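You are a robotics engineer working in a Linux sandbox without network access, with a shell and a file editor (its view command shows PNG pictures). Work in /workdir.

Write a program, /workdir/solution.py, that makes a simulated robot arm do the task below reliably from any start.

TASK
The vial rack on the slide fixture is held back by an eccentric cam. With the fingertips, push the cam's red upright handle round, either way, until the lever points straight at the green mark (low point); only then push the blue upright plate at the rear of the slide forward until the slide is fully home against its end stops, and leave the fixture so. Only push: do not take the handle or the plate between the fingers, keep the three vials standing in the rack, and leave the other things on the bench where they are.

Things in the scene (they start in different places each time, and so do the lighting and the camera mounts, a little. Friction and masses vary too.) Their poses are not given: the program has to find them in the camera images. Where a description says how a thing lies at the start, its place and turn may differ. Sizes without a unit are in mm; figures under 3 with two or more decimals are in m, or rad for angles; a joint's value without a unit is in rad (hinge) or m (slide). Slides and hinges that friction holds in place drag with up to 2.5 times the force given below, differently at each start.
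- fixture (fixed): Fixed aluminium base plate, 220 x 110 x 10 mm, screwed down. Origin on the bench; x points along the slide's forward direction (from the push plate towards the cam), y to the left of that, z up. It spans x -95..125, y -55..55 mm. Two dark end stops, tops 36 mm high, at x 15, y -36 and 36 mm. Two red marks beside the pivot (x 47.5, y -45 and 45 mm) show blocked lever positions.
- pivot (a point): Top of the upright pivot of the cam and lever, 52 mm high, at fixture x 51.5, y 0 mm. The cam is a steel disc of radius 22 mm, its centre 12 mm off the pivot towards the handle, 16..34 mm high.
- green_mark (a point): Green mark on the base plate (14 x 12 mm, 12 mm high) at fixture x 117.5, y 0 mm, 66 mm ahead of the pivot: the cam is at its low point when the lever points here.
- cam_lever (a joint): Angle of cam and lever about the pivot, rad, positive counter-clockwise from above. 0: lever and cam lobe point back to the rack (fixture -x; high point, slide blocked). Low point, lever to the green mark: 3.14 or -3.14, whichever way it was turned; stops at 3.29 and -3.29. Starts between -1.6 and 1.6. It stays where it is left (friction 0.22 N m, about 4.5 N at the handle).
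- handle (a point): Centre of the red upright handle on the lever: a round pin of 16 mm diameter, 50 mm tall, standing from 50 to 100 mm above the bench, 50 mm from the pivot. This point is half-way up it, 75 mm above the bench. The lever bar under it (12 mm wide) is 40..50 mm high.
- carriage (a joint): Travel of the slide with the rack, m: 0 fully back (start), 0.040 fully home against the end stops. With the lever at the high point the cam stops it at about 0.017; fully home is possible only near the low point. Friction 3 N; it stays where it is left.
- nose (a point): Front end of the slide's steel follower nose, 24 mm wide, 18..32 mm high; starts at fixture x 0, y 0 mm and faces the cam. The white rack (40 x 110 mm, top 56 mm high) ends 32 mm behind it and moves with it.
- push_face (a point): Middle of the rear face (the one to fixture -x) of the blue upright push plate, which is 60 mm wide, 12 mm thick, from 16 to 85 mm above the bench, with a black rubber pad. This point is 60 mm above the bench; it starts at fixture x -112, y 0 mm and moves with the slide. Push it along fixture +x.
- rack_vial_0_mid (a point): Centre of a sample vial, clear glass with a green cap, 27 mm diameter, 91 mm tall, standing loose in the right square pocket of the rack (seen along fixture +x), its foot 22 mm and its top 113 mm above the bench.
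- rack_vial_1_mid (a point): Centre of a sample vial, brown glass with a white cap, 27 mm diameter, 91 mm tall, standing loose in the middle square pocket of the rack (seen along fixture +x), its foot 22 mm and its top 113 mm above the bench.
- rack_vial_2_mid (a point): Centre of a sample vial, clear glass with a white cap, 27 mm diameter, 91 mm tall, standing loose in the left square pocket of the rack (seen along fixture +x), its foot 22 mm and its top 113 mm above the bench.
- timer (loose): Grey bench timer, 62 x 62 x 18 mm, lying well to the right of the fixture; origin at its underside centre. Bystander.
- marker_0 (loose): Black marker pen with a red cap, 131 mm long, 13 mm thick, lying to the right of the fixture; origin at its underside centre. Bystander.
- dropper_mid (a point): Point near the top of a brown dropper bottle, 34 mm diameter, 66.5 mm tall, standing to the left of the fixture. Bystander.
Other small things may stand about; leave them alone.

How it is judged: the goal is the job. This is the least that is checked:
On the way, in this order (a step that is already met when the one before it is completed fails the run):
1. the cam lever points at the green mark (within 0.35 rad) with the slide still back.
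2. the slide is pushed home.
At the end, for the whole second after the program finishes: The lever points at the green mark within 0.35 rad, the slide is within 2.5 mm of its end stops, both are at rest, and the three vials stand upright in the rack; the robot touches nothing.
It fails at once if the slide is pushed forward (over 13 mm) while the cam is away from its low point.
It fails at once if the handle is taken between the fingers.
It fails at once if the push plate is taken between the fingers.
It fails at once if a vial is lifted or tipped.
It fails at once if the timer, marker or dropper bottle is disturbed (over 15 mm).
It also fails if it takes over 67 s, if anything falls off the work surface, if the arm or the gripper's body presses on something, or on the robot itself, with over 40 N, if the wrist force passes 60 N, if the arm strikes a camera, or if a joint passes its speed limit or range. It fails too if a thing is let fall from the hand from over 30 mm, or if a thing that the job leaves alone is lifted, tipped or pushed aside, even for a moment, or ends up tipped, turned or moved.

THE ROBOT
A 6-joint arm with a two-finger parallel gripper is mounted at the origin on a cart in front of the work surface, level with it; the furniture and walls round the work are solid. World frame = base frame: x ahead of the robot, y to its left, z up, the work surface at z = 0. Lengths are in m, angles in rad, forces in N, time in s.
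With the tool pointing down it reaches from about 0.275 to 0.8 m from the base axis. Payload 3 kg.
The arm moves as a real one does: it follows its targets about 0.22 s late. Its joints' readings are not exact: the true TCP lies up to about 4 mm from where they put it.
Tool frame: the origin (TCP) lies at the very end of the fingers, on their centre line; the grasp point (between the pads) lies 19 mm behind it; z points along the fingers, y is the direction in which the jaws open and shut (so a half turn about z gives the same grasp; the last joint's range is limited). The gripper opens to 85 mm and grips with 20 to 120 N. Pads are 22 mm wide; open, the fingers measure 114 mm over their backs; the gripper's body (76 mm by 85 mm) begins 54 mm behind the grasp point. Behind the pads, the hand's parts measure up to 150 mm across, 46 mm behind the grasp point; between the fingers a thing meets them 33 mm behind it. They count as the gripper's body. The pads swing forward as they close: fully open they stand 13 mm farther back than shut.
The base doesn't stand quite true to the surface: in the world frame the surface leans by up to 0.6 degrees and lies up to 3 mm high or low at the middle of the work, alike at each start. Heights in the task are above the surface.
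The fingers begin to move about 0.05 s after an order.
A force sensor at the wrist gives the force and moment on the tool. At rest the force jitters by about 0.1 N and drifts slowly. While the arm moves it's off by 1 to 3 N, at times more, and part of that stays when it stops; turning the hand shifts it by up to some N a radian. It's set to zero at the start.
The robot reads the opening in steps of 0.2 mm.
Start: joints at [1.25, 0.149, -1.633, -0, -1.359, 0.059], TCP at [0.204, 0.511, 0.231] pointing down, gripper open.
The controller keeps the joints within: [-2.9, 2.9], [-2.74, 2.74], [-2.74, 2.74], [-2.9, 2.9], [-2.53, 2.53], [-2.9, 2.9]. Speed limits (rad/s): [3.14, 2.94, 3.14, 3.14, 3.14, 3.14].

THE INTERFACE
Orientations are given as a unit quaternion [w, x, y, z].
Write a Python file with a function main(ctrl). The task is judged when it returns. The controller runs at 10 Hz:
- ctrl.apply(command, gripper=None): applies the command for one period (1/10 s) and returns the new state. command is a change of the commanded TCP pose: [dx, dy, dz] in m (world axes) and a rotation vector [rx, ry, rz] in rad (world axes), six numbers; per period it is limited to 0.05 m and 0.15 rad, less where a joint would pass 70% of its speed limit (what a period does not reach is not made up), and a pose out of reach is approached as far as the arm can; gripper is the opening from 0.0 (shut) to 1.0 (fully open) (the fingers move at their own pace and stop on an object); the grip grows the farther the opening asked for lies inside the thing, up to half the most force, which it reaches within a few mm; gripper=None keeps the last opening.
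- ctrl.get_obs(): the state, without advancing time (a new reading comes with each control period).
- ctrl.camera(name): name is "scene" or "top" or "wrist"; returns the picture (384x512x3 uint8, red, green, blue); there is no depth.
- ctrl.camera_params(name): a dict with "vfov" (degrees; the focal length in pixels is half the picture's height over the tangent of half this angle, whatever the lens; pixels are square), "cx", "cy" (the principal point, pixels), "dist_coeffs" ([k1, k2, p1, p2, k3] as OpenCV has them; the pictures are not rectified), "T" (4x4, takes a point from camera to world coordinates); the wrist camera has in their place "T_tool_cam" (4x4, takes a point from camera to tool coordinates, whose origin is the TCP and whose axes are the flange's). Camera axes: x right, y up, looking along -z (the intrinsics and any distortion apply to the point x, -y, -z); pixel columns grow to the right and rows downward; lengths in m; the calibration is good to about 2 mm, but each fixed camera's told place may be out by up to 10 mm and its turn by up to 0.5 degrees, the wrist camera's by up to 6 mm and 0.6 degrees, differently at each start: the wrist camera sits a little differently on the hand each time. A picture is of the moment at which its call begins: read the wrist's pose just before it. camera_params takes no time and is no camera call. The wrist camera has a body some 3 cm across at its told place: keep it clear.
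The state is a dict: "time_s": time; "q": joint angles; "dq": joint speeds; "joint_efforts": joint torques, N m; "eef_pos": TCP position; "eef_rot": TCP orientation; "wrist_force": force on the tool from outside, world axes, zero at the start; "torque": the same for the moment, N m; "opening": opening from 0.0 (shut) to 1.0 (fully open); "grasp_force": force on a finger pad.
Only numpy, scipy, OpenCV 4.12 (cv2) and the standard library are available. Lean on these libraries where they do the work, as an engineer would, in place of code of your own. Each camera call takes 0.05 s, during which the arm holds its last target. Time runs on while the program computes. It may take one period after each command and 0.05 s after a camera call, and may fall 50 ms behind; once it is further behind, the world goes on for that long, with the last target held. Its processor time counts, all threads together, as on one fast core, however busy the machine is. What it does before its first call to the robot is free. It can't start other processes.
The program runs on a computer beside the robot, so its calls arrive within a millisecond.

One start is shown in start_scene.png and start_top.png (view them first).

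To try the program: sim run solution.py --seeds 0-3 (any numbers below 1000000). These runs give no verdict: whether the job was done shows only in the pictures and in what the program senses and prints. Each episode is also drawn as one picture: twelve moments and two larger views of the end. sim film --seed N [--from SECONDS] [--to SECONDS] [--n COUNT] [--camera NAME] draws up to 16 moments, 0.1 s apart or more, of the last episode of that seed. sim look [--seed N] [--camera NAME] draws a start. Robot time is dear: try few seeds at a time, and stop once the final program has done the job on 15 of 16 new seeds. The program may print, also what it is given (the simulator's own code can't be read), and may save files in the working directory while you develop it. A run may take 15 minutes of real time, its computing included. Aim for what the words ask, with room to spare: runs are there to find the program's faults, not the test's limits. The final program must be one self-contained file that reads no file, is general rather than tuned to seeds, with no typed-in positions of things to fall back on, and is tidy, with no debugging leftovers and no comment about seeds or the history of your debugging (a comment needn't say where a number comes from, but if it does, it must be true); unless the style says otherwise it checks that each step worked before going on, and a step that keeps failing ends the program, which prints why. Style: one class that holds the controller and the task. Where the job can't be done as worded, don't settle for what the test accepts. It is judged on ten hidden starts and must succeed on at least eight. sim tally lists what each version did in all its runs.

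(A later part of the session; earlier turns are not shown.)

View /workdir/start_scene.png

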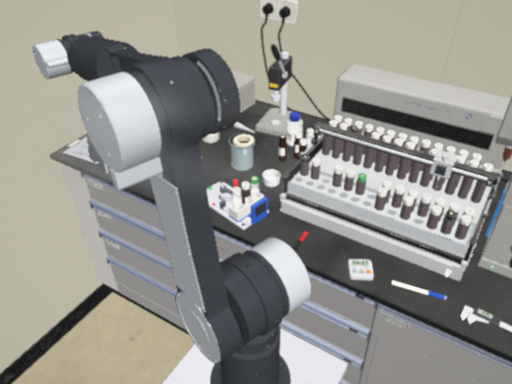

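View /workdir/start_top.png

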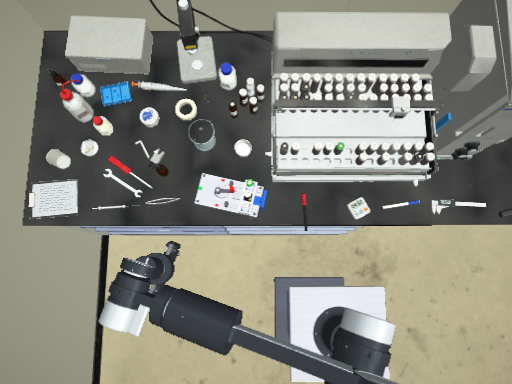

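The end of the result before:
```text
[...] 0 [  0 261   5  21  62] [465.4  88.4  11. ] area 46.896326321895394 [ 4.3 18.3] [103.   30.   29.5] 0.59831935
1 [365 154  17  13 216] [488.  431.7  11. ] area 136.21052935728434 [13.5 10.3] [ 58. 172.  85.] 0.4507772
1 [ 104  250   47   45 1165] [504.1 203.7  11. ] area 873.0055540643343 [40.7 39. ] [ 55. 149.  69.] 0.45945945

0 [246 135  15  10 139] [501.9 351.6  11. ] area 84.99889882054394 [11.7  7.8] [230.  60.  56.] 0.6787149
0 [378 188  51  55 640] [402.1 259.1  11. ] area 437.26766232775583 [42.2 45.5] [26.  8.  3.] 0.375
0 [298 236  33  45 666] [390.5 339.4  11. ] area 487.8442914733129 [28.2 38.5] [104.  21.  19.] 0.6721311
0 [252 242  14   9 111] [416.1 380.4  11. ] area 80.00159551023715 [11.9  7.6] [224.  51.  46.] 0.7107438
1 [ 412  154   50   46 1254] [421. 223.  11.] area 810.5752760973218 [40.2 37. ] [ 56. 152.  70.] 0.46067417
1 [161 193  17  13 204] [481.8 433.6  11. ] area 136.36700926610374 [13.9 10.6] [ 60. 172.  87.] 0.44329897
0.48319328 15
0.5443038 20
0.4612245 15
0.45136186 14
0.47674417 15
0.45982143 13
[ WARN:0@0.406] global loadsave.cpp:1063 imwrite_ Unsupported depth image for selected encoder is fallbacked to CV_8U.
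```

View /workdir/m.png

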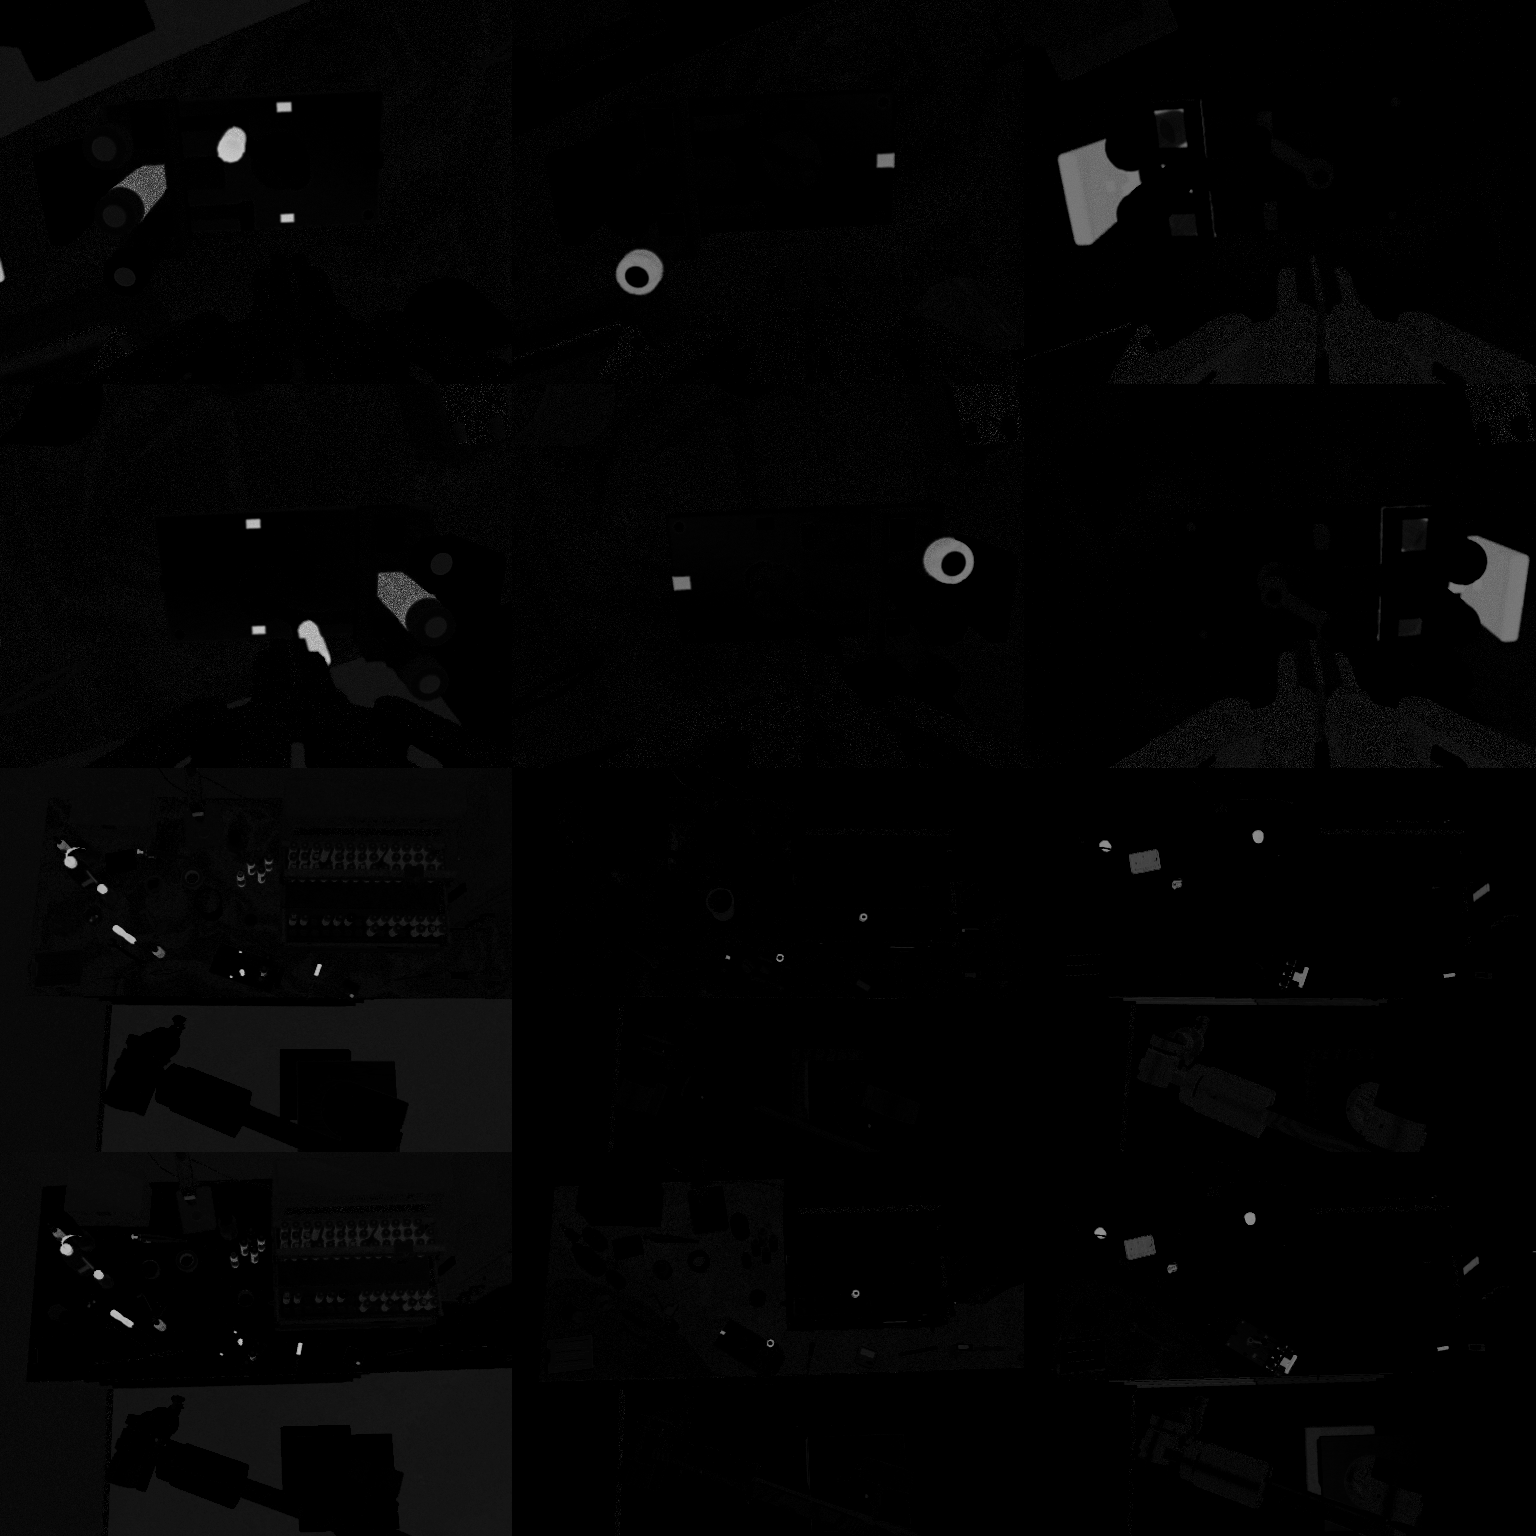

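```bash
cd /workdir; cat > solution.py <<'E'
"""Turn the cam lever to its green mark, then push the slide home.

The top camera finds the fixture roughly; two wrist pictures, half a turn apart,
then fix its pose and the wrist camera's mounting. The hand stays shut and points
down, and both pushes are made with the flat back of one fingertip.

Lengths are in m, angles in rad, forces in N. The lever's "bearing" is its angle
from the green mark, counter-clockwise from above.
"""
from types import SimpleNamespace

import cv2
import numpy as np
from scipy.ndimage import map_coordinates
from scipy.optimize import least_squares
from scipy.spatial.transform import Rotation

# The fixture, in its own frame
GREEN_MARK = np.array([0.1175, 0.0, 0.012])
RED_MARKS = np.array([[0.0475, -0.045, 0.011], [0.0475, 0.045, 0.011]])
PIVOT_X = 0.0515
LEVER_LENGTH = 0.050
HANDLE_RADIUS, HANDLE_FOOT, HANDLE_TOP = 0.008, 0.050, 0.100
PLATE_X, PLATE_TOP = -0.112, 0.085
SLIDE_HOME = 0.040
BLUE_PARTS_MIDDLE = np.array([-0.098, 0.0, 0.050])

# The robot
PERIOD = 0.1
WRIST_RANGE = 2.8           # usable turn of the last joint, either way
FINGERTIP = 0.008           # from the TCP to the back of a shut fingertip
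OVERLAP = 0.013             # how far the fingertips reach below the top of what they push
STANDOFF = 0.009            # gap to it while the hand comes down or goes up
CLEAR_HEIGHT = 0.150        # TCP height for moving about over the vials
VIEW_HEIGHT = 0.180
VIEW_SIDESTEP = 0.040       # keeps the fingers out of the camera's view of the fixture

# Mean speeds
TRAVEL_SPEED, TURN_SPEED = 0.15, 0.9
DESCENT_SPEED, LEVER_SPEED = 0.05, 0.6
SLIDE_SPEED, CREEP_SPEED = 0.015, 0.004

# Limits and checks
BUMP_FORCE = 10.0           # where nothing should be touched
JAM_FORCE = 22.0            # where something should give way
END_STOP_FORCE = 6.0        # rise above the slide's drag
CREEP_ZONE = 0.007          # searched for the end stops, either side of their expected place
LEVER_TOLERANCE = 0.07
SLIDE_TOLERANCE = 0.002
SLIDE_BACK = 0.008
ATTEMPTS = 3

RED, GREEN, BLUE = 0, 1, 2
UP = np.array([0.0, 0.0, 1.0])


class CamSlideTask:
    """Holds the controller and does the job. A step that fails raises RuntimeError."""

    def __init__(self, ctrl):
        self.ctrl = ctrl
        self.obs = ctrl.get_obs()
        self.pos = np.array(self.obs["eef_pos"])    # commanded TCP position
        self.rot = self.tool_rotation()             # commanded TCP orientation
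        tool_x = self.rot.apply([1.0, 0.0, 0.0])
        self.yaw = np.arctan2(tool_x[1], tool_x[0])  # heading of tool x, never wrapped
        self.wrist_zero = self.yaw + self.obs["q"][5] - np.arctan2(self.pos[1], self.pos[0])
        self.force_zero = np.zeros(3)
        self.fixture = None                         # x, y, z, yaw
        self.mount = np.zeros(6)                    # wrist camera's shift and turn
        self.bearing = None
        self.travel = None

    # ------------------------------------------------------------------ the job

    def run(self):
        self.retry("finding the fixture", self.find_fixture)
        self.retry("measuring the fixture", self.measure_fixture)
        self.retry("turning the lever", self.turn_lever)
        self.retry("pushing the slide", self.push_slide)
        print("Done: the lever points at the green mark and the slide is home.")

    @staticmethod
    def retry(name, step):
        """Repeat a step, which returns None or what is wrong, until it has worked."""
        for _ in range(ATTEMPTS):
            fault = step()
            if fault is None:
                return
            print(f"{name}: {fault}")
        raise RuntimeError(f"{name} failed {ATTEMPTS} times: {fault}")

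    def find_fixture(self):
        """From the top camera: a green mark and a blue plate with bare metal between."""
        view = self.picture("top")
        metal = cv2.cvtColor(view.image, cv2.COLOR_RGB2GRAY) > 120
        bare = np.array([[x, y, 0.010] for x in np.linspace(0.07, 0.10, 4)
                         for y in np.linspace(-0.04, 0.04, 7)])
        span = GREEN_MARK[0] - BLUE_PARTS_MIDDLE[0]
        plates = self.blobs(view, BLUE, BLUE_PARTS_MIDDLE[2], 500e-6, 4000e-6)
        best = 0.6
        for _, mark in self.blobs(view, GREEN, GREEN_MARK[2], 40e-6, 400e-6):
            for _, plate in plates:
                dx, dy, _ = mark - plate
                yaw = np.arctan2(dy, dx)
                pose = np.r_[(mark - GREEN_MARK[0] * self.heading(yaw))[:2], 0.0, yaw]
                score = self.sample(view, metal, self.to_world(bare, pose)).mean()
                misfit = abs(np.hypot(dx, dy) - span)
                if misfit < 0.03 and score - 5 * misfit > best:
                    best, self.fixture = score - 5 * misfit, pose
        return "the top camera does not show it" if self.fixture is None else None

    def measure_fixture(self):
        """Fit the fixture's pose and the camera's mounting to the marks in two views."""
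        views = [self.look(side) for side in (1, -1)]
        matches = [self.match_marks(view) for view in views]
        if any(len(points) < 2 for points, _ in matches):
            return "too few marks in view"

        def pixel_errors(x):
            return np.concatenate([
                (self.project(view, self.to_world(points, x[:4]), x[4:]) - pixels).ravel()
                for view, (points, pixels) in zip(views, matches)])

        def residuals(x):
            return np.r_[pixel_errors(x) / 0.5, x[2] / 0.003, x[4:7] / 0.003, x[7:] / 0.005]

        fit = least_squares(residuals, np.r_[self.fixture, self.mount], x_scale=0.01).x
        worst = np.abs(pixel_errors(fit)).max()
        if worst > 3.0:
            return f"the marks miss the model by {worst:.1f} pixels"
        self.fixture, self.mount = fit[:4], fit[4:]
        print(f"fixture at {np.round(fit[:3], 4)}, yaw {fit[3]:.3f} ({worst:.1f} px misfit)")
        if not self.read_mechanism(views):
            return "the handle or the push plate is not in view"
        return None

    def turn_lever(self):
        """Push the handle the shorter way round to the green mark, then check by camera."""
        if self.travel > SLIDE_BACK:
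            raise RuntimeError("the slide is not back, so the lever is left alone")
        start = self.bearing
        sense = -np.sign(start)
        offset = self.stroke_offset(start)

        def behind_handle(bearing, gap=0.0):
            """Hand pose with a fingertip's back square on to the handle's path."""
            handle = self.to_world(self.handle_centre(bearing, HANDLE_TOP - OVERLAP))
            yaw = self.reachable_yaw(handle, self.fixture[3] + bearing + offset)
            normal = sense * self.heading(yaw - offset + np.pi / 2)
            return handle - (HANDLE_RADIUS + FINGERTIP + gap) * normal, yaw

        if self.lower_to(*behind_handle(start, STANDOFF)):
            jammed = (self.move(*behind_handle(start), SLIDE_SPEED, JAM_FORCE)
                      or self.follow(lambda u: behind_handle(start * (1 - u)),
                                     abs(start) / LEVER_SPEED, JAM_FORCE))
            if jammed:
                print("the lever resisted")
            self.settle()
            self.back_off(sense * self.heading(self.yaw - offset + np.pi / 2))
        self.inspect()
        if abs(self.bearing) > LEVER_TOLERANCE:
            return f"the lever is {self.bearing:+.2f} rad off the green mark"
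        return None

    def push_slide(self):
        """Push the plate until the end stops are felt, then check by camera."""
        if abs(self.bearing) > 2 * LEVER_TOLERANCE:
            raise RuntimeError("the lever has left the green mark")
        forward = self.heading(self.fixture[3])

        def behind_plate(travel):
            return self.to_world([PLATE_X + travel - FINGERTIP, 0.0, PLATE_TOP - OVERLAP])

        start = behind_plate(self.travel - STANDOFF)
        yaw = self.reachable_yaw(start, self.yaw)
        stopped = False
        if self.lower_to(start, yaw):
            near_home = behind_plate(max(SLIDE_HOME - CREEP_ZONE, self.travel - CREEP_ZONE))
            stopped = (self.move(near_home, yaw, SLIDE_SPEED, JAM_FORCE)
                       or self.creep_to_stop(forward))
            self.back_off(forward)
        self.inspect()
        if not stopped:
            return "the end stops were not felt"
        if abs(self.travel - SLIDE_HOME) > SLIDE_TOLERANCE:
            return f"the slide stands at {1000 * self.travel:.1f} mm"
        if abs(self.bearing) > 2 * LEVER_TOLERANCE:
            return "the lever has left the green mark"
        return None

    # --------------------------------------------------------------- perception

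    def look(self, side):
        """Wrist picture with the fixture lying across it; side is 1 or -1."""
        middle = self.to_world([0.005, 0.0, VIEW_HEIGHT])
        yaw = self.reachable_yaw(middle, self.fixture[3] + side * np.pi / 2)
        self.fly_to(middle - VIEW_SIDESTEP * self.heading(yaw), yaw)
        return self.picture("wrist")

    def inspect(self):
        """Read the lever and the slide again."""
        self.retry("inspecting", lambda: None if self.read_mechanism([self.look(-1)])
                   else "the handle or the push plate is not in view")

    def match_marks(self, view):
        """The base plate's unhidden marks, as (fixture points, pixels)."""
        def nearest(blobs, place, reach):
            near = [b for b in blobs if np.linalg.norm(b[1] - place) < reach]
            return min(near, key=lambda b: np.linalg.norm(b[1] - place), default=None)

        expected = self.to_world(GREEN_MARK)
        green = nearest(self.blobs(view, GREEN, expected[2], 90e-6, 260e-6), expected, 0.05)
        if green is None:
            return [], []
        points, pixels = [GREEN_MARK], [green[0]]
        reds = self.blobs(view, RED, expected[2], 65e-6, 130e-6)
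        for mark in RED_MARKS:
            red = nearest(reds, self.to_world(mark) + green[1] - expected, 0.015)
            if red is not None:
                points.append(mark)
                pixels.append(red[0])
        return np.array(points), np.array(pixels)

    def read_mechanism(self, views):
        """Find the bearing and the travel whose outlines fit the views best."""
        def cover(channel, points):
            return np.mean([self.sample(view, self.soft_mask(view, channel),
                                        self.to_world(points)).mean(axis=1)
                            for view in views], axis=0)

        bearings = np.arange(-np.pi, np.pi, 0.01)
        rims = np.array([HANDLE_RADIUS * self.heading(a) + z * UP
                         for a in np.linspace(0, 2 * np.pi, 12, endpoint=False)
                         for z in (HANDLE_FOOT, HANDLE_TOP)])
        axes = np.array([self.handle_centre(b, 0.0) for b in bearings])
        handle_fit = cover(RED, axes[:, None] + rims)

        travels = np.arange(-0.010, SLIDE_HOME + 0.010, 0.0002)
        edges = np.array([[[PLATE_X + t, y, PLATE_TOP] for y in np.linspace(-0.02, 0.02, 9)]
                          for t in travels])
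        step = [0.001, 0.0, 0.0]
        plate_fit = cover(BLUE, edges + step) - cover(BLUE, edges - step)

        if handle_fit.max() < 0.45 or plate_fit.max() < 0.3:
            return False
        self.bearing = bearings[handle_fit.argmax()]
        self.travel = travels[plate_fit.argmax()]
        print(f"{self.obs['time_s']:.1f} s: lever {self.bearing:+.2f} rad from the green mark, "
              f"slide at {1000 * self.travel:.1f} mm")
        return True

    def picture(self, name):
        """A picture with its camera's lens model and told pose."""
        params = self.ctrl.camera_params(name)
        if name == "wrist":
            self.obs = self.ctrl.get_obs()
            tool = np.eye(4)
            tool[:3, :3], tool[:3, 3] = self.tool_rotation().as_matrix(), self.obs["eef_pos"]
            pose = tool @ params["T_tool_cam"]
        else:
            pose = np.array(params["T"])
        image = self.ctrl.camera(name)
        focal = image.shape[0] / 2 / np.tan(np.radians(params["vfov"]) / 2)
        return SimpleNamespace(
            image=image, origin=pose[:3, 3], axes=pose[:3, :3] @ np.diag([1.0, -1.0, -1.0]),
            lens=np.array([[focal, 0, params["cx"]], [0, focal, params["cy"]], [0, 0, 1.0]]),
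            distortion=np.array(params["dist_coeffs"], float))

    def project(self, view, points, mount):
        """Pixels of world points, with the camera shifted and turned by mount."""
        local = (np.reshape(points, (-1, 3)) - view.origin) @ view.axes
        pixels, _ = cv2.projectPoints(local, mount[3:], mount[:3], view.lens, view.distortion)
        return pixels.reshape(np.shape(points)[:-1] + (2,))

    def sample(self, view, layer, points):
        """Values of an image layer where world points appear in it."""
        pixels = self.project(view, points, self.mount)
        return map_coordinates(layer.astype(np.float32), [pixels[..., 1], pixels[..., 0]], order=1)

    @staticmethod
    def mask(view, channel):
        """Pixels in which one colour channel clearly outweighs the others."""
        rgb = view.image.astype(np.float32)
        excess = rgb[..., channel] - np.maximum(rgb[..., channel - 1], rgb[..., channel - 2])
        return (excess > (0.3, 0.2, 0.2)[channel] * (rgb[..., channel] + 60)).astype(np.uint8)

    def soft_mask(self, view, channel):
        return cv2.GaussianBlur(self.mask(view, channel).astype(np.float32), (0, 0), 1.5)

    def blobs(self, view, channel, height, least_area, most_area):
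        """Coloured patches of a given size at a given height, as (pixel, world point)."""
        _, _, stats, centres = cv2.connectedComponentsWithStats(self.mask(view, channel))
        found = []
        for count, pixel in zip(stats[1:, cv2.CC_STAT_AREA], centres[1:]):
            xy = cv2.undistortPoints(pixel.reshape(1, 1, 2), view.lens, view.distortion)
            ray = view.axes @ np.r_[xy.ravel(), 1.0]
            depth = (height - view.origin[2]) / ray[2]
            if least_area < count * (depth / view.lens[0, 0]) ** 2 < most_area:
                found.append((pixel, view.origin + depth * ray))
        return found

    # ----------------------------------------------------------------- geometry

    @staticmethod
    def heading(angle):
        return np.array([np.cos(angle), np.sin(angle), 0.0])

    def to_world(self, points, pose=None):
        pose = self.fixture if pose is None else pose
        return np.asarray(points) @ Rotation.from_euler("z", pose[3]).as_matrix().T + pose[:3]

    def handle_centre(self, bearing, height):
        return np.array([PIVOT_X, 0.0, height]) + LEVER_LENGTH * self.heading(bearing)

    def tool_rotation(self):
        return Rotation.from_quat(self.obs["eef_rot"], scalar_first=True)

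    def reachable_yaw(self, pos, yaw):
        """The yaw closest to the one wanted that the last joint allows at pos."""
        middle = self.wrist_zero + np.arctan2(pos[1], pos[0])
        return np.clip(yaw, middle - WRIST_RANGE, middle + WRIST_RANGE)

    def stroke_offset(self, start):
        """The half turns between lever and hand that suit the last joint over a stroke."""
        def cost(offset):
            excess = 0.0
            for bearing in (start, 0.0):
                yaw = self.fixture[3] + bearing + offset
                handle = self.to_world(self.handle_centre(bearing, 0.0))
                excess += abs(yaw - self.reachable_yaw(handle, yaw))
            return 100 * excess + abs(self.fixture[3] + start + offset - self.yaw)

        return min(np.pi * np.arange(-3, 4), key=cost)

    # ------------------------------------------------------------------- motion

    def command(self, pos, yaw):
        """One control period towards a pose, with the hand shut and pointing down."""
        rot = Rotation.from_euler("xz", [np.pi, yaw])
        self.obs = self.ctrl.apply(np.r_[pos - self.pos, (rot * self.rot.inv()).as_rotvec()], 0.0)
        self.pos, self.rot, self.yaw = pos, rot, yaw

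    def force(self):
        return np.array(self.obs["wrist_force"]) - self.force_zero

    def follow(self, path, duration, force_limit):
        """Run smoothly along path(0..1). Returns True if the force limit cut it short."""
        steps = max(5, int(np.ceil(duration / PERIOD)))
        for u in np.arange(1, steps + 1) / steps:
            self.command(*path(u * u * (3 - 2 * u)))
            if np.linalg.norm(self.force()) > force_limit:
                self.command(np.array(self.obs["eef_pos"]), self.yaw)
                return True
        return False

    def move(self, pos, yaw, speed, force_limit):
        """Straight move. Returns True if the force limit cut it short."""
        pos0, yaw0 = self.pos, self.yaw
        duration = max(np.linalg.norm(pos - pos0) / speed, abs(yaw - yaw0) / TURN_SPEED)
        return self.follow(lambda u: (pos0 + u * (pos - pos0), yaw0 + u * (yaw - yaw0)),
                           duration, force_limit)

    def settle(self):
        """Wait for the arm to catch up with its target."""
        for waited in range(12):
            self.command(self.pos, self.yaw)
            if waited >= 3 and np.abs(self.obs["dq"]).max() < 0.01:
                break

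    def fly_to(self, pos, yaw):
        """Move through free air, check the arrival and zero the force reading."""
        if self.move(pos, yaw, TRAVEL_SPEED, JAM_FORCE):
            raise RuntimeError("the hand met something on its way")
        self.settle()
        if np.linalg.norm(self.obs["eef_pos"] - pos) > 0.004:
            raise RuntimeError("the arm did not reach its target")
        self.force_zero = np.array(self.obs["wrist_force"])

    def lower_to(self, pos, yaw):
        """Come down to pos from above. Rises again and returns False if it touches."""
        self.fly_to(np.r_[pos[:2], self.fixture[2] + CLEAR_HEIGHT], yaw)
        if self.obs["opening"] > 0.03:
            raise RuntimeError("the hand is not shut")
        if self.move(pos, yaw, DESCENT_SPEED, BUMP_FORCE):
            print("the fingers touched something on the way down")
            self.rise()
            return False
        self.settle()
        self.force_zero = np.array(self.obs["wrist_force"])
        return True

    def creep_to_stop(self, forward):
        """Push on slowly. Returns True once the force rises well above the slide's drag."""
        drag = max(-self.force() @ forward, 0.0)
        for _ in range(round(2 * CREEP_ZONE / (CREEP_SPEED * PERIOD))):
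            self.command(self.pos + CREEP_SPEED * PERIOD * forward, self.yaw)
            if -self.force() @ forward > min(drag + END_STOP_FORCE, JAM_FORCE):
                return True
        return False

    def back_off(self, push_direction):
        """Leave what was pushed the way the fingers came, then rise clear."""
        self.move(self.pos - STANDOFF * push_direction, self.yaw, DESCENT_SPEED, np.inf)
        self.rise()

    def rise(self):
        self.move(np.r_[self.pos[:2], self.fixture[2] + CLEAR_HEIGHT], self.yaw,
                  TRAVEL_SPEED / 2, np.inf)


def main(ctrl):
    try:
        CamSlideTask(ctrl).run()
    except RuntimeError as error:
        print(f"Stopped: {error}")
E
cat > hook.py <<'E'


import pickle as _p, time as _t
_log=[];_views=[]
_c=CamSlideTask.command; _pic=CamSlideTask.picture
def _cmd(self,pos,yaw):
    _c(self,pos,yaw); o=self.obs
    _log.append(np.r_[o['time_s'],pos,yaw,o['eef_pos'],self.force(),o['q'][5],o['opening']])
def _picture(self,name):
    v=_pic(self,name); _views.append((name,vars(v).copy())); return v
CamSlideTask.command=_cmd; CamSlideTask.picture=_picture
def main(ctrl):
    t=CamSlideTask(ctrl)
    try: t.run()
    except RuntimeError as e: print('Stopped',e)
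    print('mount',np.round(t.mount*1000,1))
    n='d/r_%.4f.pkl'%t.fixture[3]; print(n)
    _p.dump((np.array(_log),_views,t.fixture,t.mount),open(n,'wb'))
E
cat > t2.py <<'E'
import pickle,numpy as np,cv2,time
from solution import *
d=pickle.load(open('d/p1.pkl','rb')); p0=pickle.load(open('d/p0.pkl','rb'))
class C:
    k=0
    def get_obs(s): return d[s.k][0]
    def camera(s,n): return p0[n][0] if n=='top' else d[s.k][1][n][0]
    def camera_params(s,n): return p0[n][1]
c=C();t=CamSlideTask(c)
t0=time.time();print(t.find_fixture(),t.fixture,time.time()-t0)
def look(side): c.k=2 if side>0 else 3; return t.picture('wrist')
t.look=look
t0=time.time();print(t.measure_fixture(),t.mount,time.time()-t0)
for k in range(6):
    c.k=k; print(t.read_mechanism([t.picture('wrist')]))
E
python3 t2.py
```

```text
None [0.45568024 0.32070702 0.         1.22898363] 0.005625009536743164
fixture at [0.4473 0.3203 0.0008], yaw 1.248 (0.3 px misfit)
the handle or the push plate is not in view [ 0.00057041  0.00218688 -0.00016927 -0.00231035 -0.0005676  -0.00023906] 0.029753684997558594
False
False
7.1 s: lever +2.62 rad from the green mark, slide at 0.8 mm
True
False
14.7 s: lever +2.44 rad from the green mark, slide at 28.6 mm
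True
15.9 s: lever +2.44 rad from the green mark, slide at 28.6 mm
True
```

```bash
cd /workdir; cat >> t2.py <<'E'
def overlay(t,v,b,tr):
    im=cv2.resize(v.image[...,::-1],None,fx=2,fy=2,interpolation=cv2.INTER_CUBIC)
    rims=np.array([HANDLE_RADIUS*t.heading(a)+z*UP for a in np.linspace(0,2*np.pi,12,endpoint=False) for z in (HANDLE_FOOT,HANDLE_TOP)])+t.handle_centre(b,0)
    pts=np.vstack([rims,RED_MARKS,GREEN_MARK,[PIVOT_X,0,0.052],[[PLATE_X+tr,y,PLATE_TOP] for y in(-.03,0,.03)]])
    for p in t.project(v,t.to_world(pts),t.mount): cv2.circle(im,tuple(int(round(x)) for x in p*2+0.5),2,(255,255,0),-1)
    return im
o=[]
for k in (1,2,3,4):
    c.k=k;o.append(overlay(t,t.picture('wrist'),-2.6,0))
cv2.imwrite('m.png',np.vstack([np.hstack(o[:2]),np.hstack(o[2:])]))
E
python3 t2.py >/dev/null
```

View /workdir/m.png

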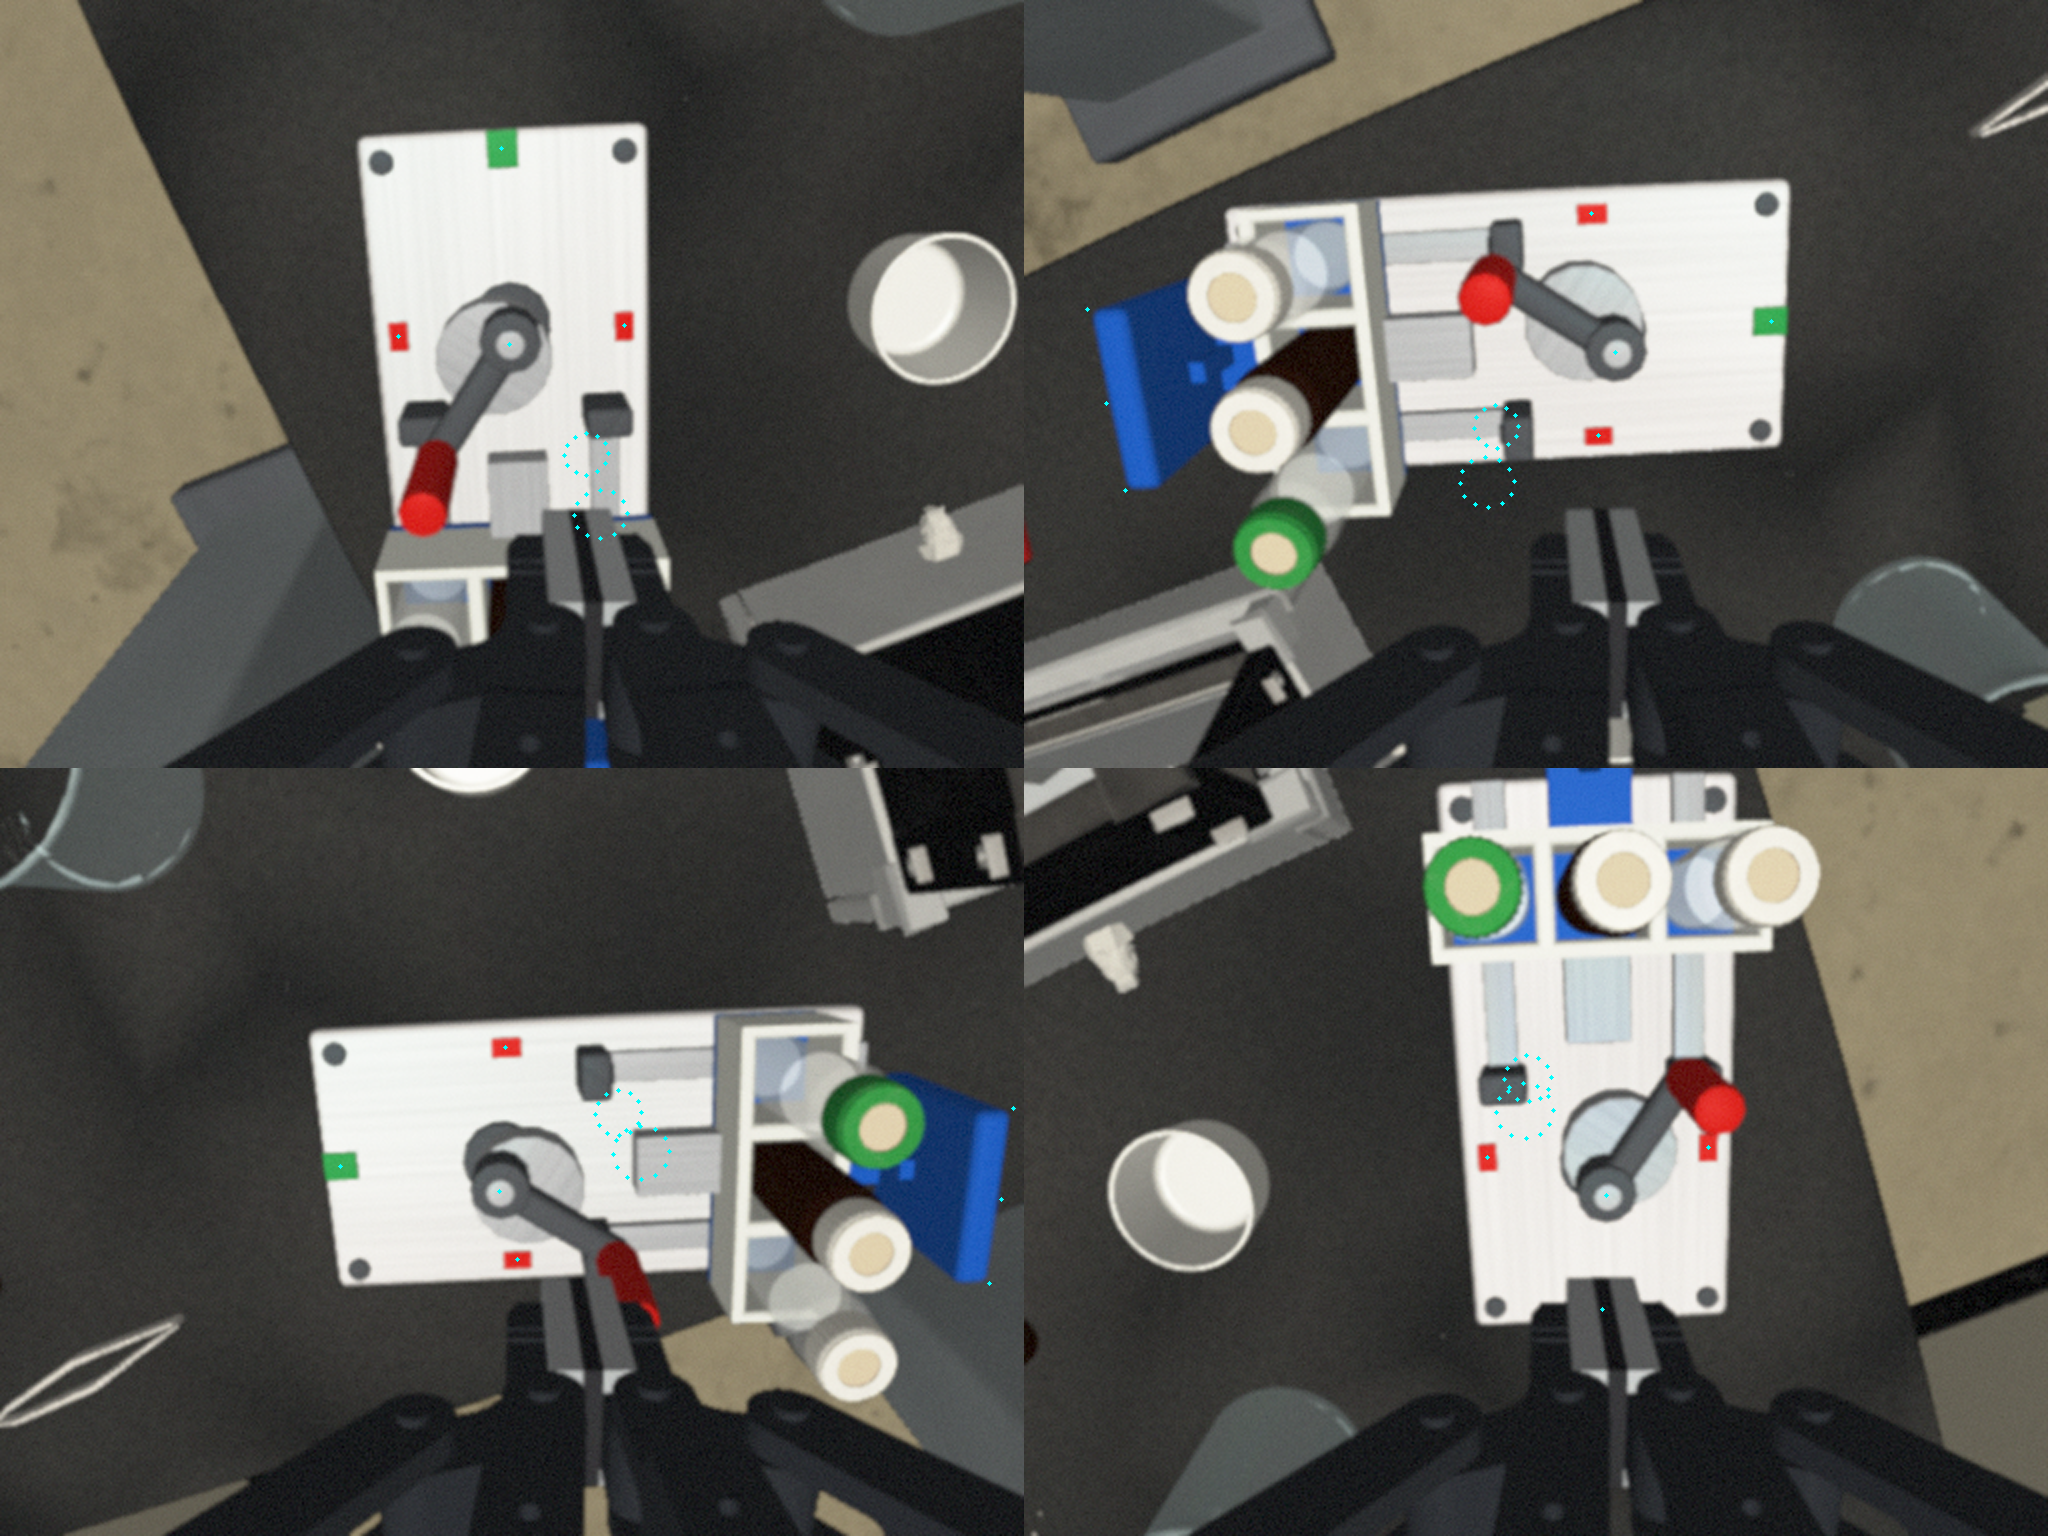

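```bash
cd /workdir; sed -i 's/,-2.6,0/,2.55,0/' t2.py; cat >> t2.py <<'E'
for k in range(5):
    c.k=k;v=t.picture('wrist')
    rims=np.array([HANDLE_RADIUS*t.heading(a)+z*UP for a in np.linspace(0,2*np.pi,12,endpoint=False) for z in (HANDLE_FOOT,HANDLE_TOP)])
    bs=np.arange(2.3,2.8,0.03)
    print(np.round(t.sample(v,t.soft_mask(v,0),t.to_world(np.array([t.handle_centre(b,0)+rims for b in bs]))).mean(1),2))
E
python3 t2.py |tail -12
```

View /workdir/m.png

```text
15.9 s: lever +2.44 rad from the green mark, slide at 28.6 mm
True
[0.25 0.3  0.34 0.38 0.42 0.45 0.46 0.43 0.42 0.45 0.46 0.44 0.4  0.37
 0.33 0.28 0.22]
[0.24 0.29 0.33 0.38 0.42 0.45 0.47 0.45 0.42 0.45 0.47 0.46 0.42 0.38
 0.35 0.29 0.25]
[0.27 0.29 0.31 0.34 0.4  0.48 0.51 0.48 0.5  0.55 0.58 0.58 0.57 0.54
 0.48 0.4  0.33]
[0.15 0.18 0.2  0.22 0.24 0.26 0.3  0.32 0.33 0.32 0.29 0.29 0.29 0.27
 0.26 0.25 0.23]
[0.56 0.59 0.62 0.64 0.65 0.65 0.6  0.55 0.56 0.56 0.54 0.51 0.48 0.46
 0.42 0.37 0.3 ]
```

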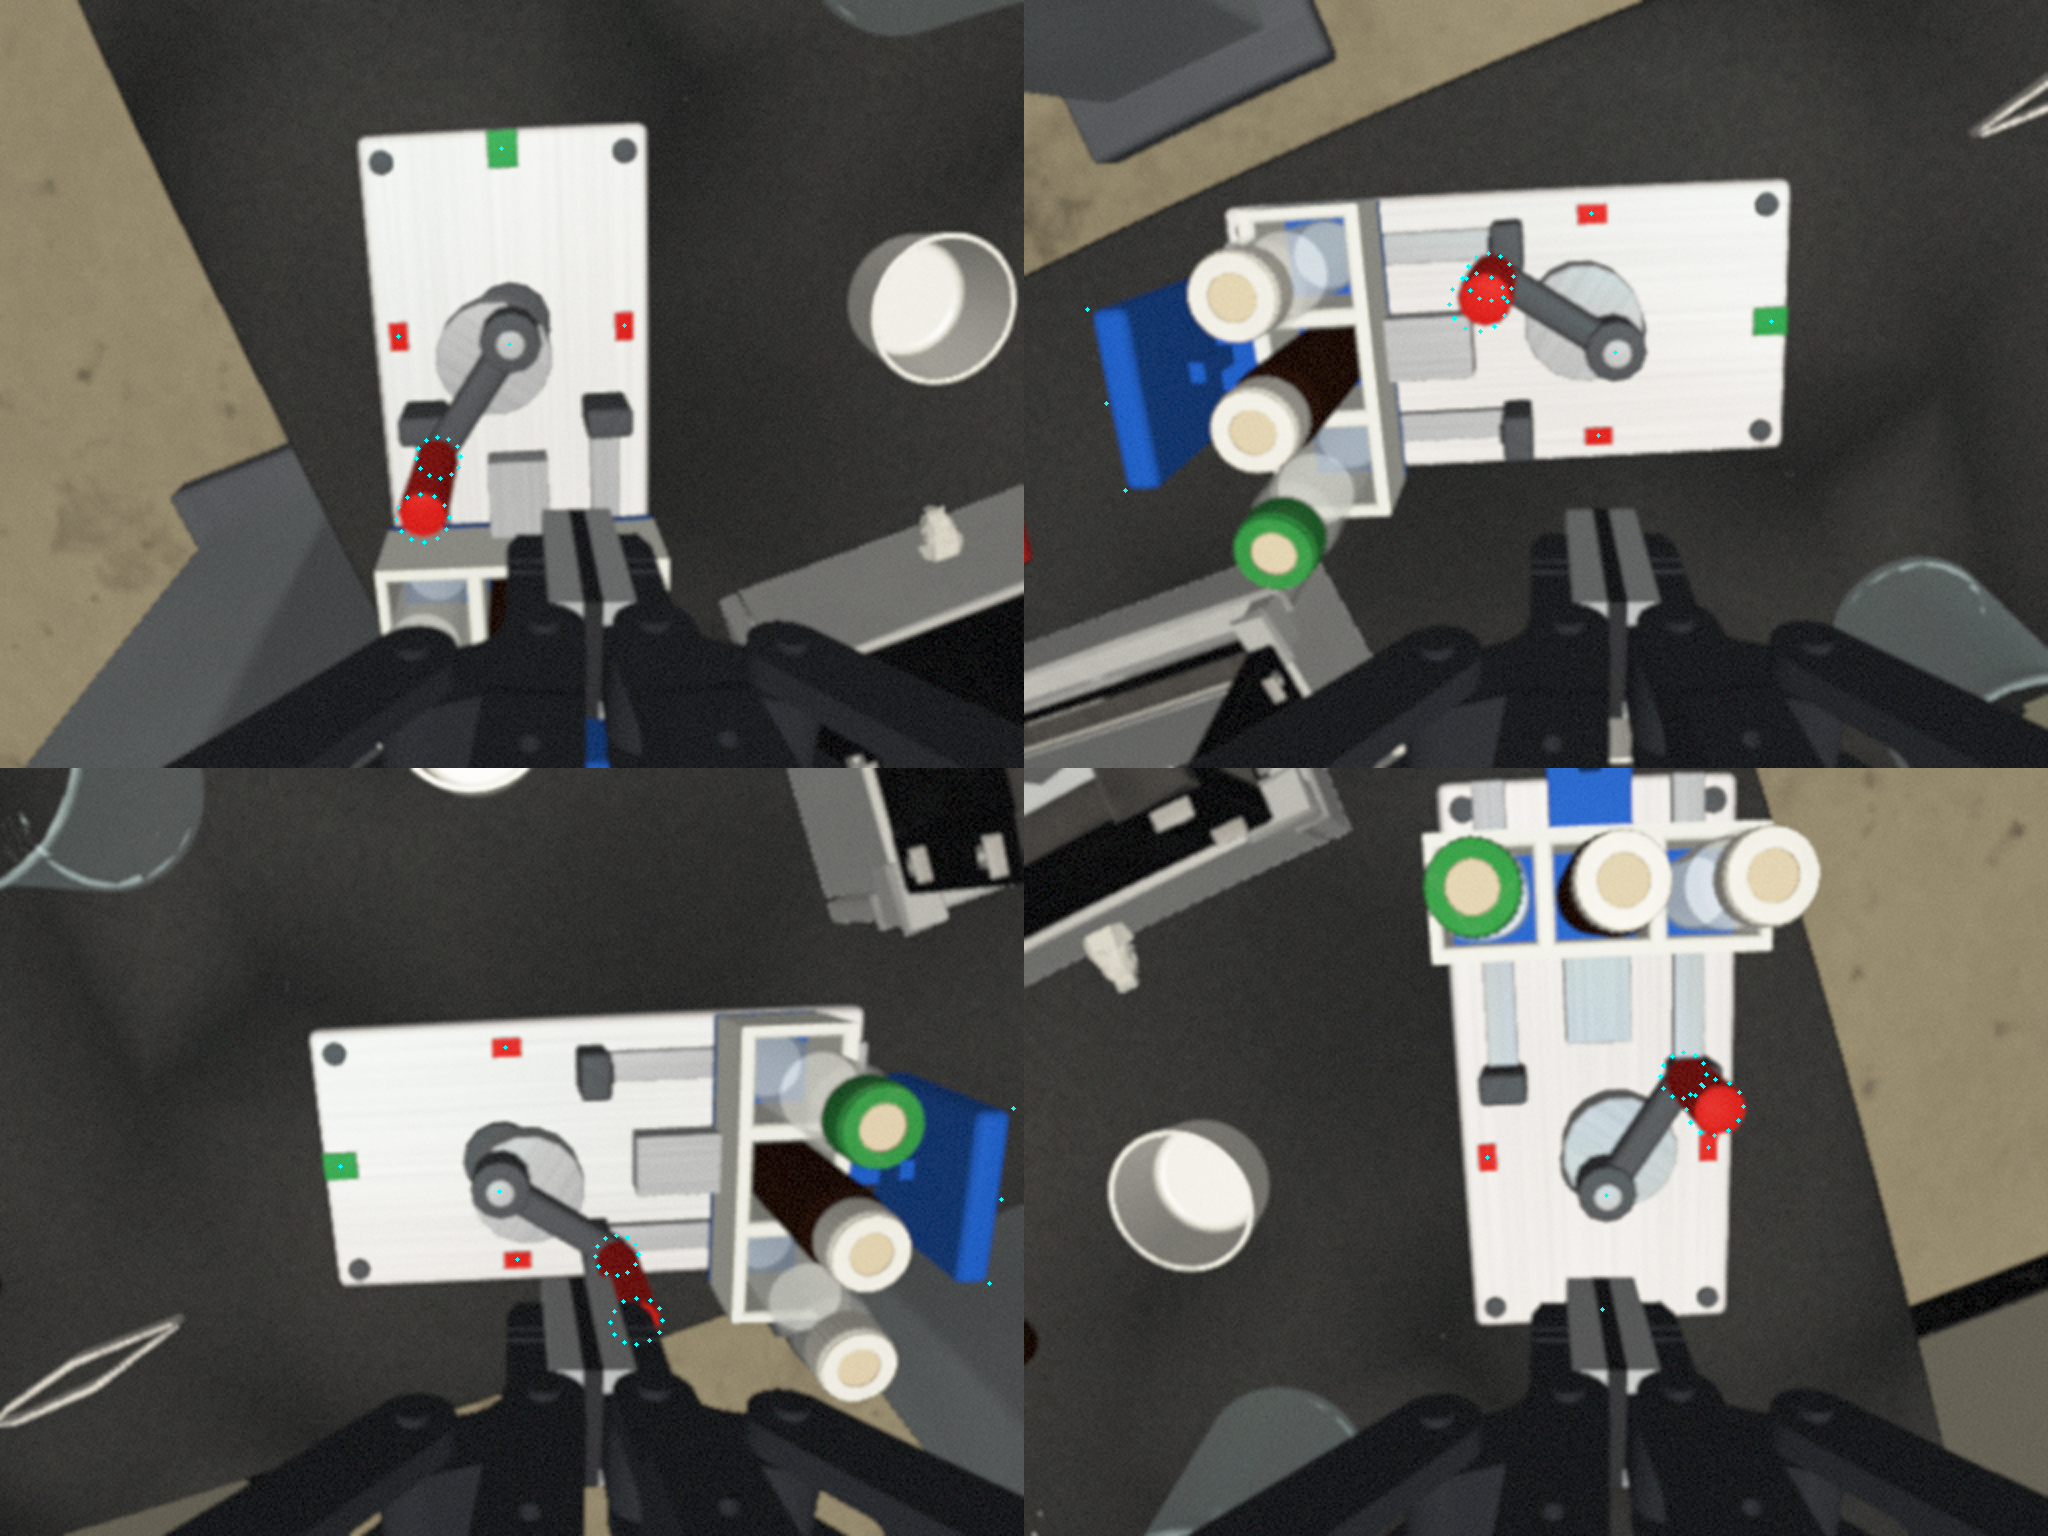

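```bash
cd /workdir; python3 - <<'E'
s=open('solution.py').read()
s=s.replace('''        rims = np.array([HANDLE_RADIUS * self.heading(a) + z * UP
                         for a in np.linspace(0, 2 * np.pi, 12, endpoint=False)
                         for z in (HANDLE_FOOT, HANDLE_TOP)])
''','''        core = np.array([0.6 * HANDLE_RADIUS * self.heading(a) + z * UP
                         for a in np.linspace(0, 2 * np.pi, 8, endpoint=False)
                         for z in np.linspace(HANDLE_FOOT, HANDLE_TOP, 3)])
''').replace("axes[:, None] + rims","axes[:, None] + core").replace("handle_fit.max() < 0.45","handle_fit.max() < 0.6")
s=s.replace('''        self.bearing = bearings[handle_fit.argmax()]
''','''        peak = np.maximum(handle_fit - 0.8 * handle_fit.max(), 0.0)
        self.bearing = np.angle(peak @ np.exp(1j * bearings))
''')
open('solution.py','w').write(s)
E
python3 t2.py | head -14; cat solution.py hook.py > dev.py; sim run dev.py --seeds 0,2
```

```text
None [0.45568024 0.32070702 0.         1.22898363] 0.01381230354309082
fixture at [0.4473 0.3203 0.0008], yaw 1.248 (0.3 px misfit)
11.8 s: lever +2.55 rad from the green mark, slide at 0.8 mm
None [ 0.00057041  0.00218688 -0.00016927 -0.00231035 -0.0005676  -0.00023906] 0.06035661697387695
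False
False
7.1 s: lever +2.53 rad from the green mark, slide at 0.8 mm
True
11.8 s: lever +2.58 rad from the green mark, slide at 0.8 mm
True
14.7 s: lever +2.51 rad from the green mark, slide at 28.6 mm
True
15.9 s: lever +2.51 rad from the green mark, slide at 28.6 mm
True
seed 0: ran (31.45 s)
  peaks (forces smoothed over 0.04 s; joint_speed as a share of its limit): {'wrist_N': 15.34, 'joint_speed': 0.44}
  printed:
    fixture at [0.4472 0.3203 0.0007], yaw 1.246 (0.4 px misfit)
    7.0 s: lever +2.52 rad from the green mark, slide at 0.8 mm
    19.6 s: lever +0.04 rad from the green mark, slide at 0.4 mm
    30.1 s: lever +0.04 rad from the green mark, slide at 40.4 mm
    Done: the lever points at the green mark and the slide is home.
    mount [ 0.5  2.2 -0.1 -2.4 -1.2 -0.3]
    d/r_1.2463.pkl
seed 2: ran (41.4 s)
  peaks (forces smoothed over 0.04 s; joint_speed as a share of its limit): {'wrist_N': 18.23, 'joint_speed': 0.44}
  printed:
    fixture at [ 4.407e-01  3.391e-01 -1.000e-04], yaw 1.001 (0.2 px misfit)
    6.9 s: lever -2.83 rad from the green mark, slide at 1.4 mm
    20.4 s: lever -0.12 rad from the green mark, slide at 1.2 mm
    turning the lever: the lever is -0.12 rad off the green mark
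    29.9 s: lever +0.03 rad from the green mark, slide at 1.2 mm
    40.0 s: lever +0.03 rad from the green mark, slide at 41.2 mm
    Done: the lever points at the green mark and the slide is home.
    mount [ 1.4  2.6  0.9 -2.8  1.5  0.4]
    d/r_1.0013.pkl
seed 0 drawn, picture: /workdir/pics/film_4_0.png
seed 2 drawn, picture: /workdir/pics/film_4_2.png
2 run
```

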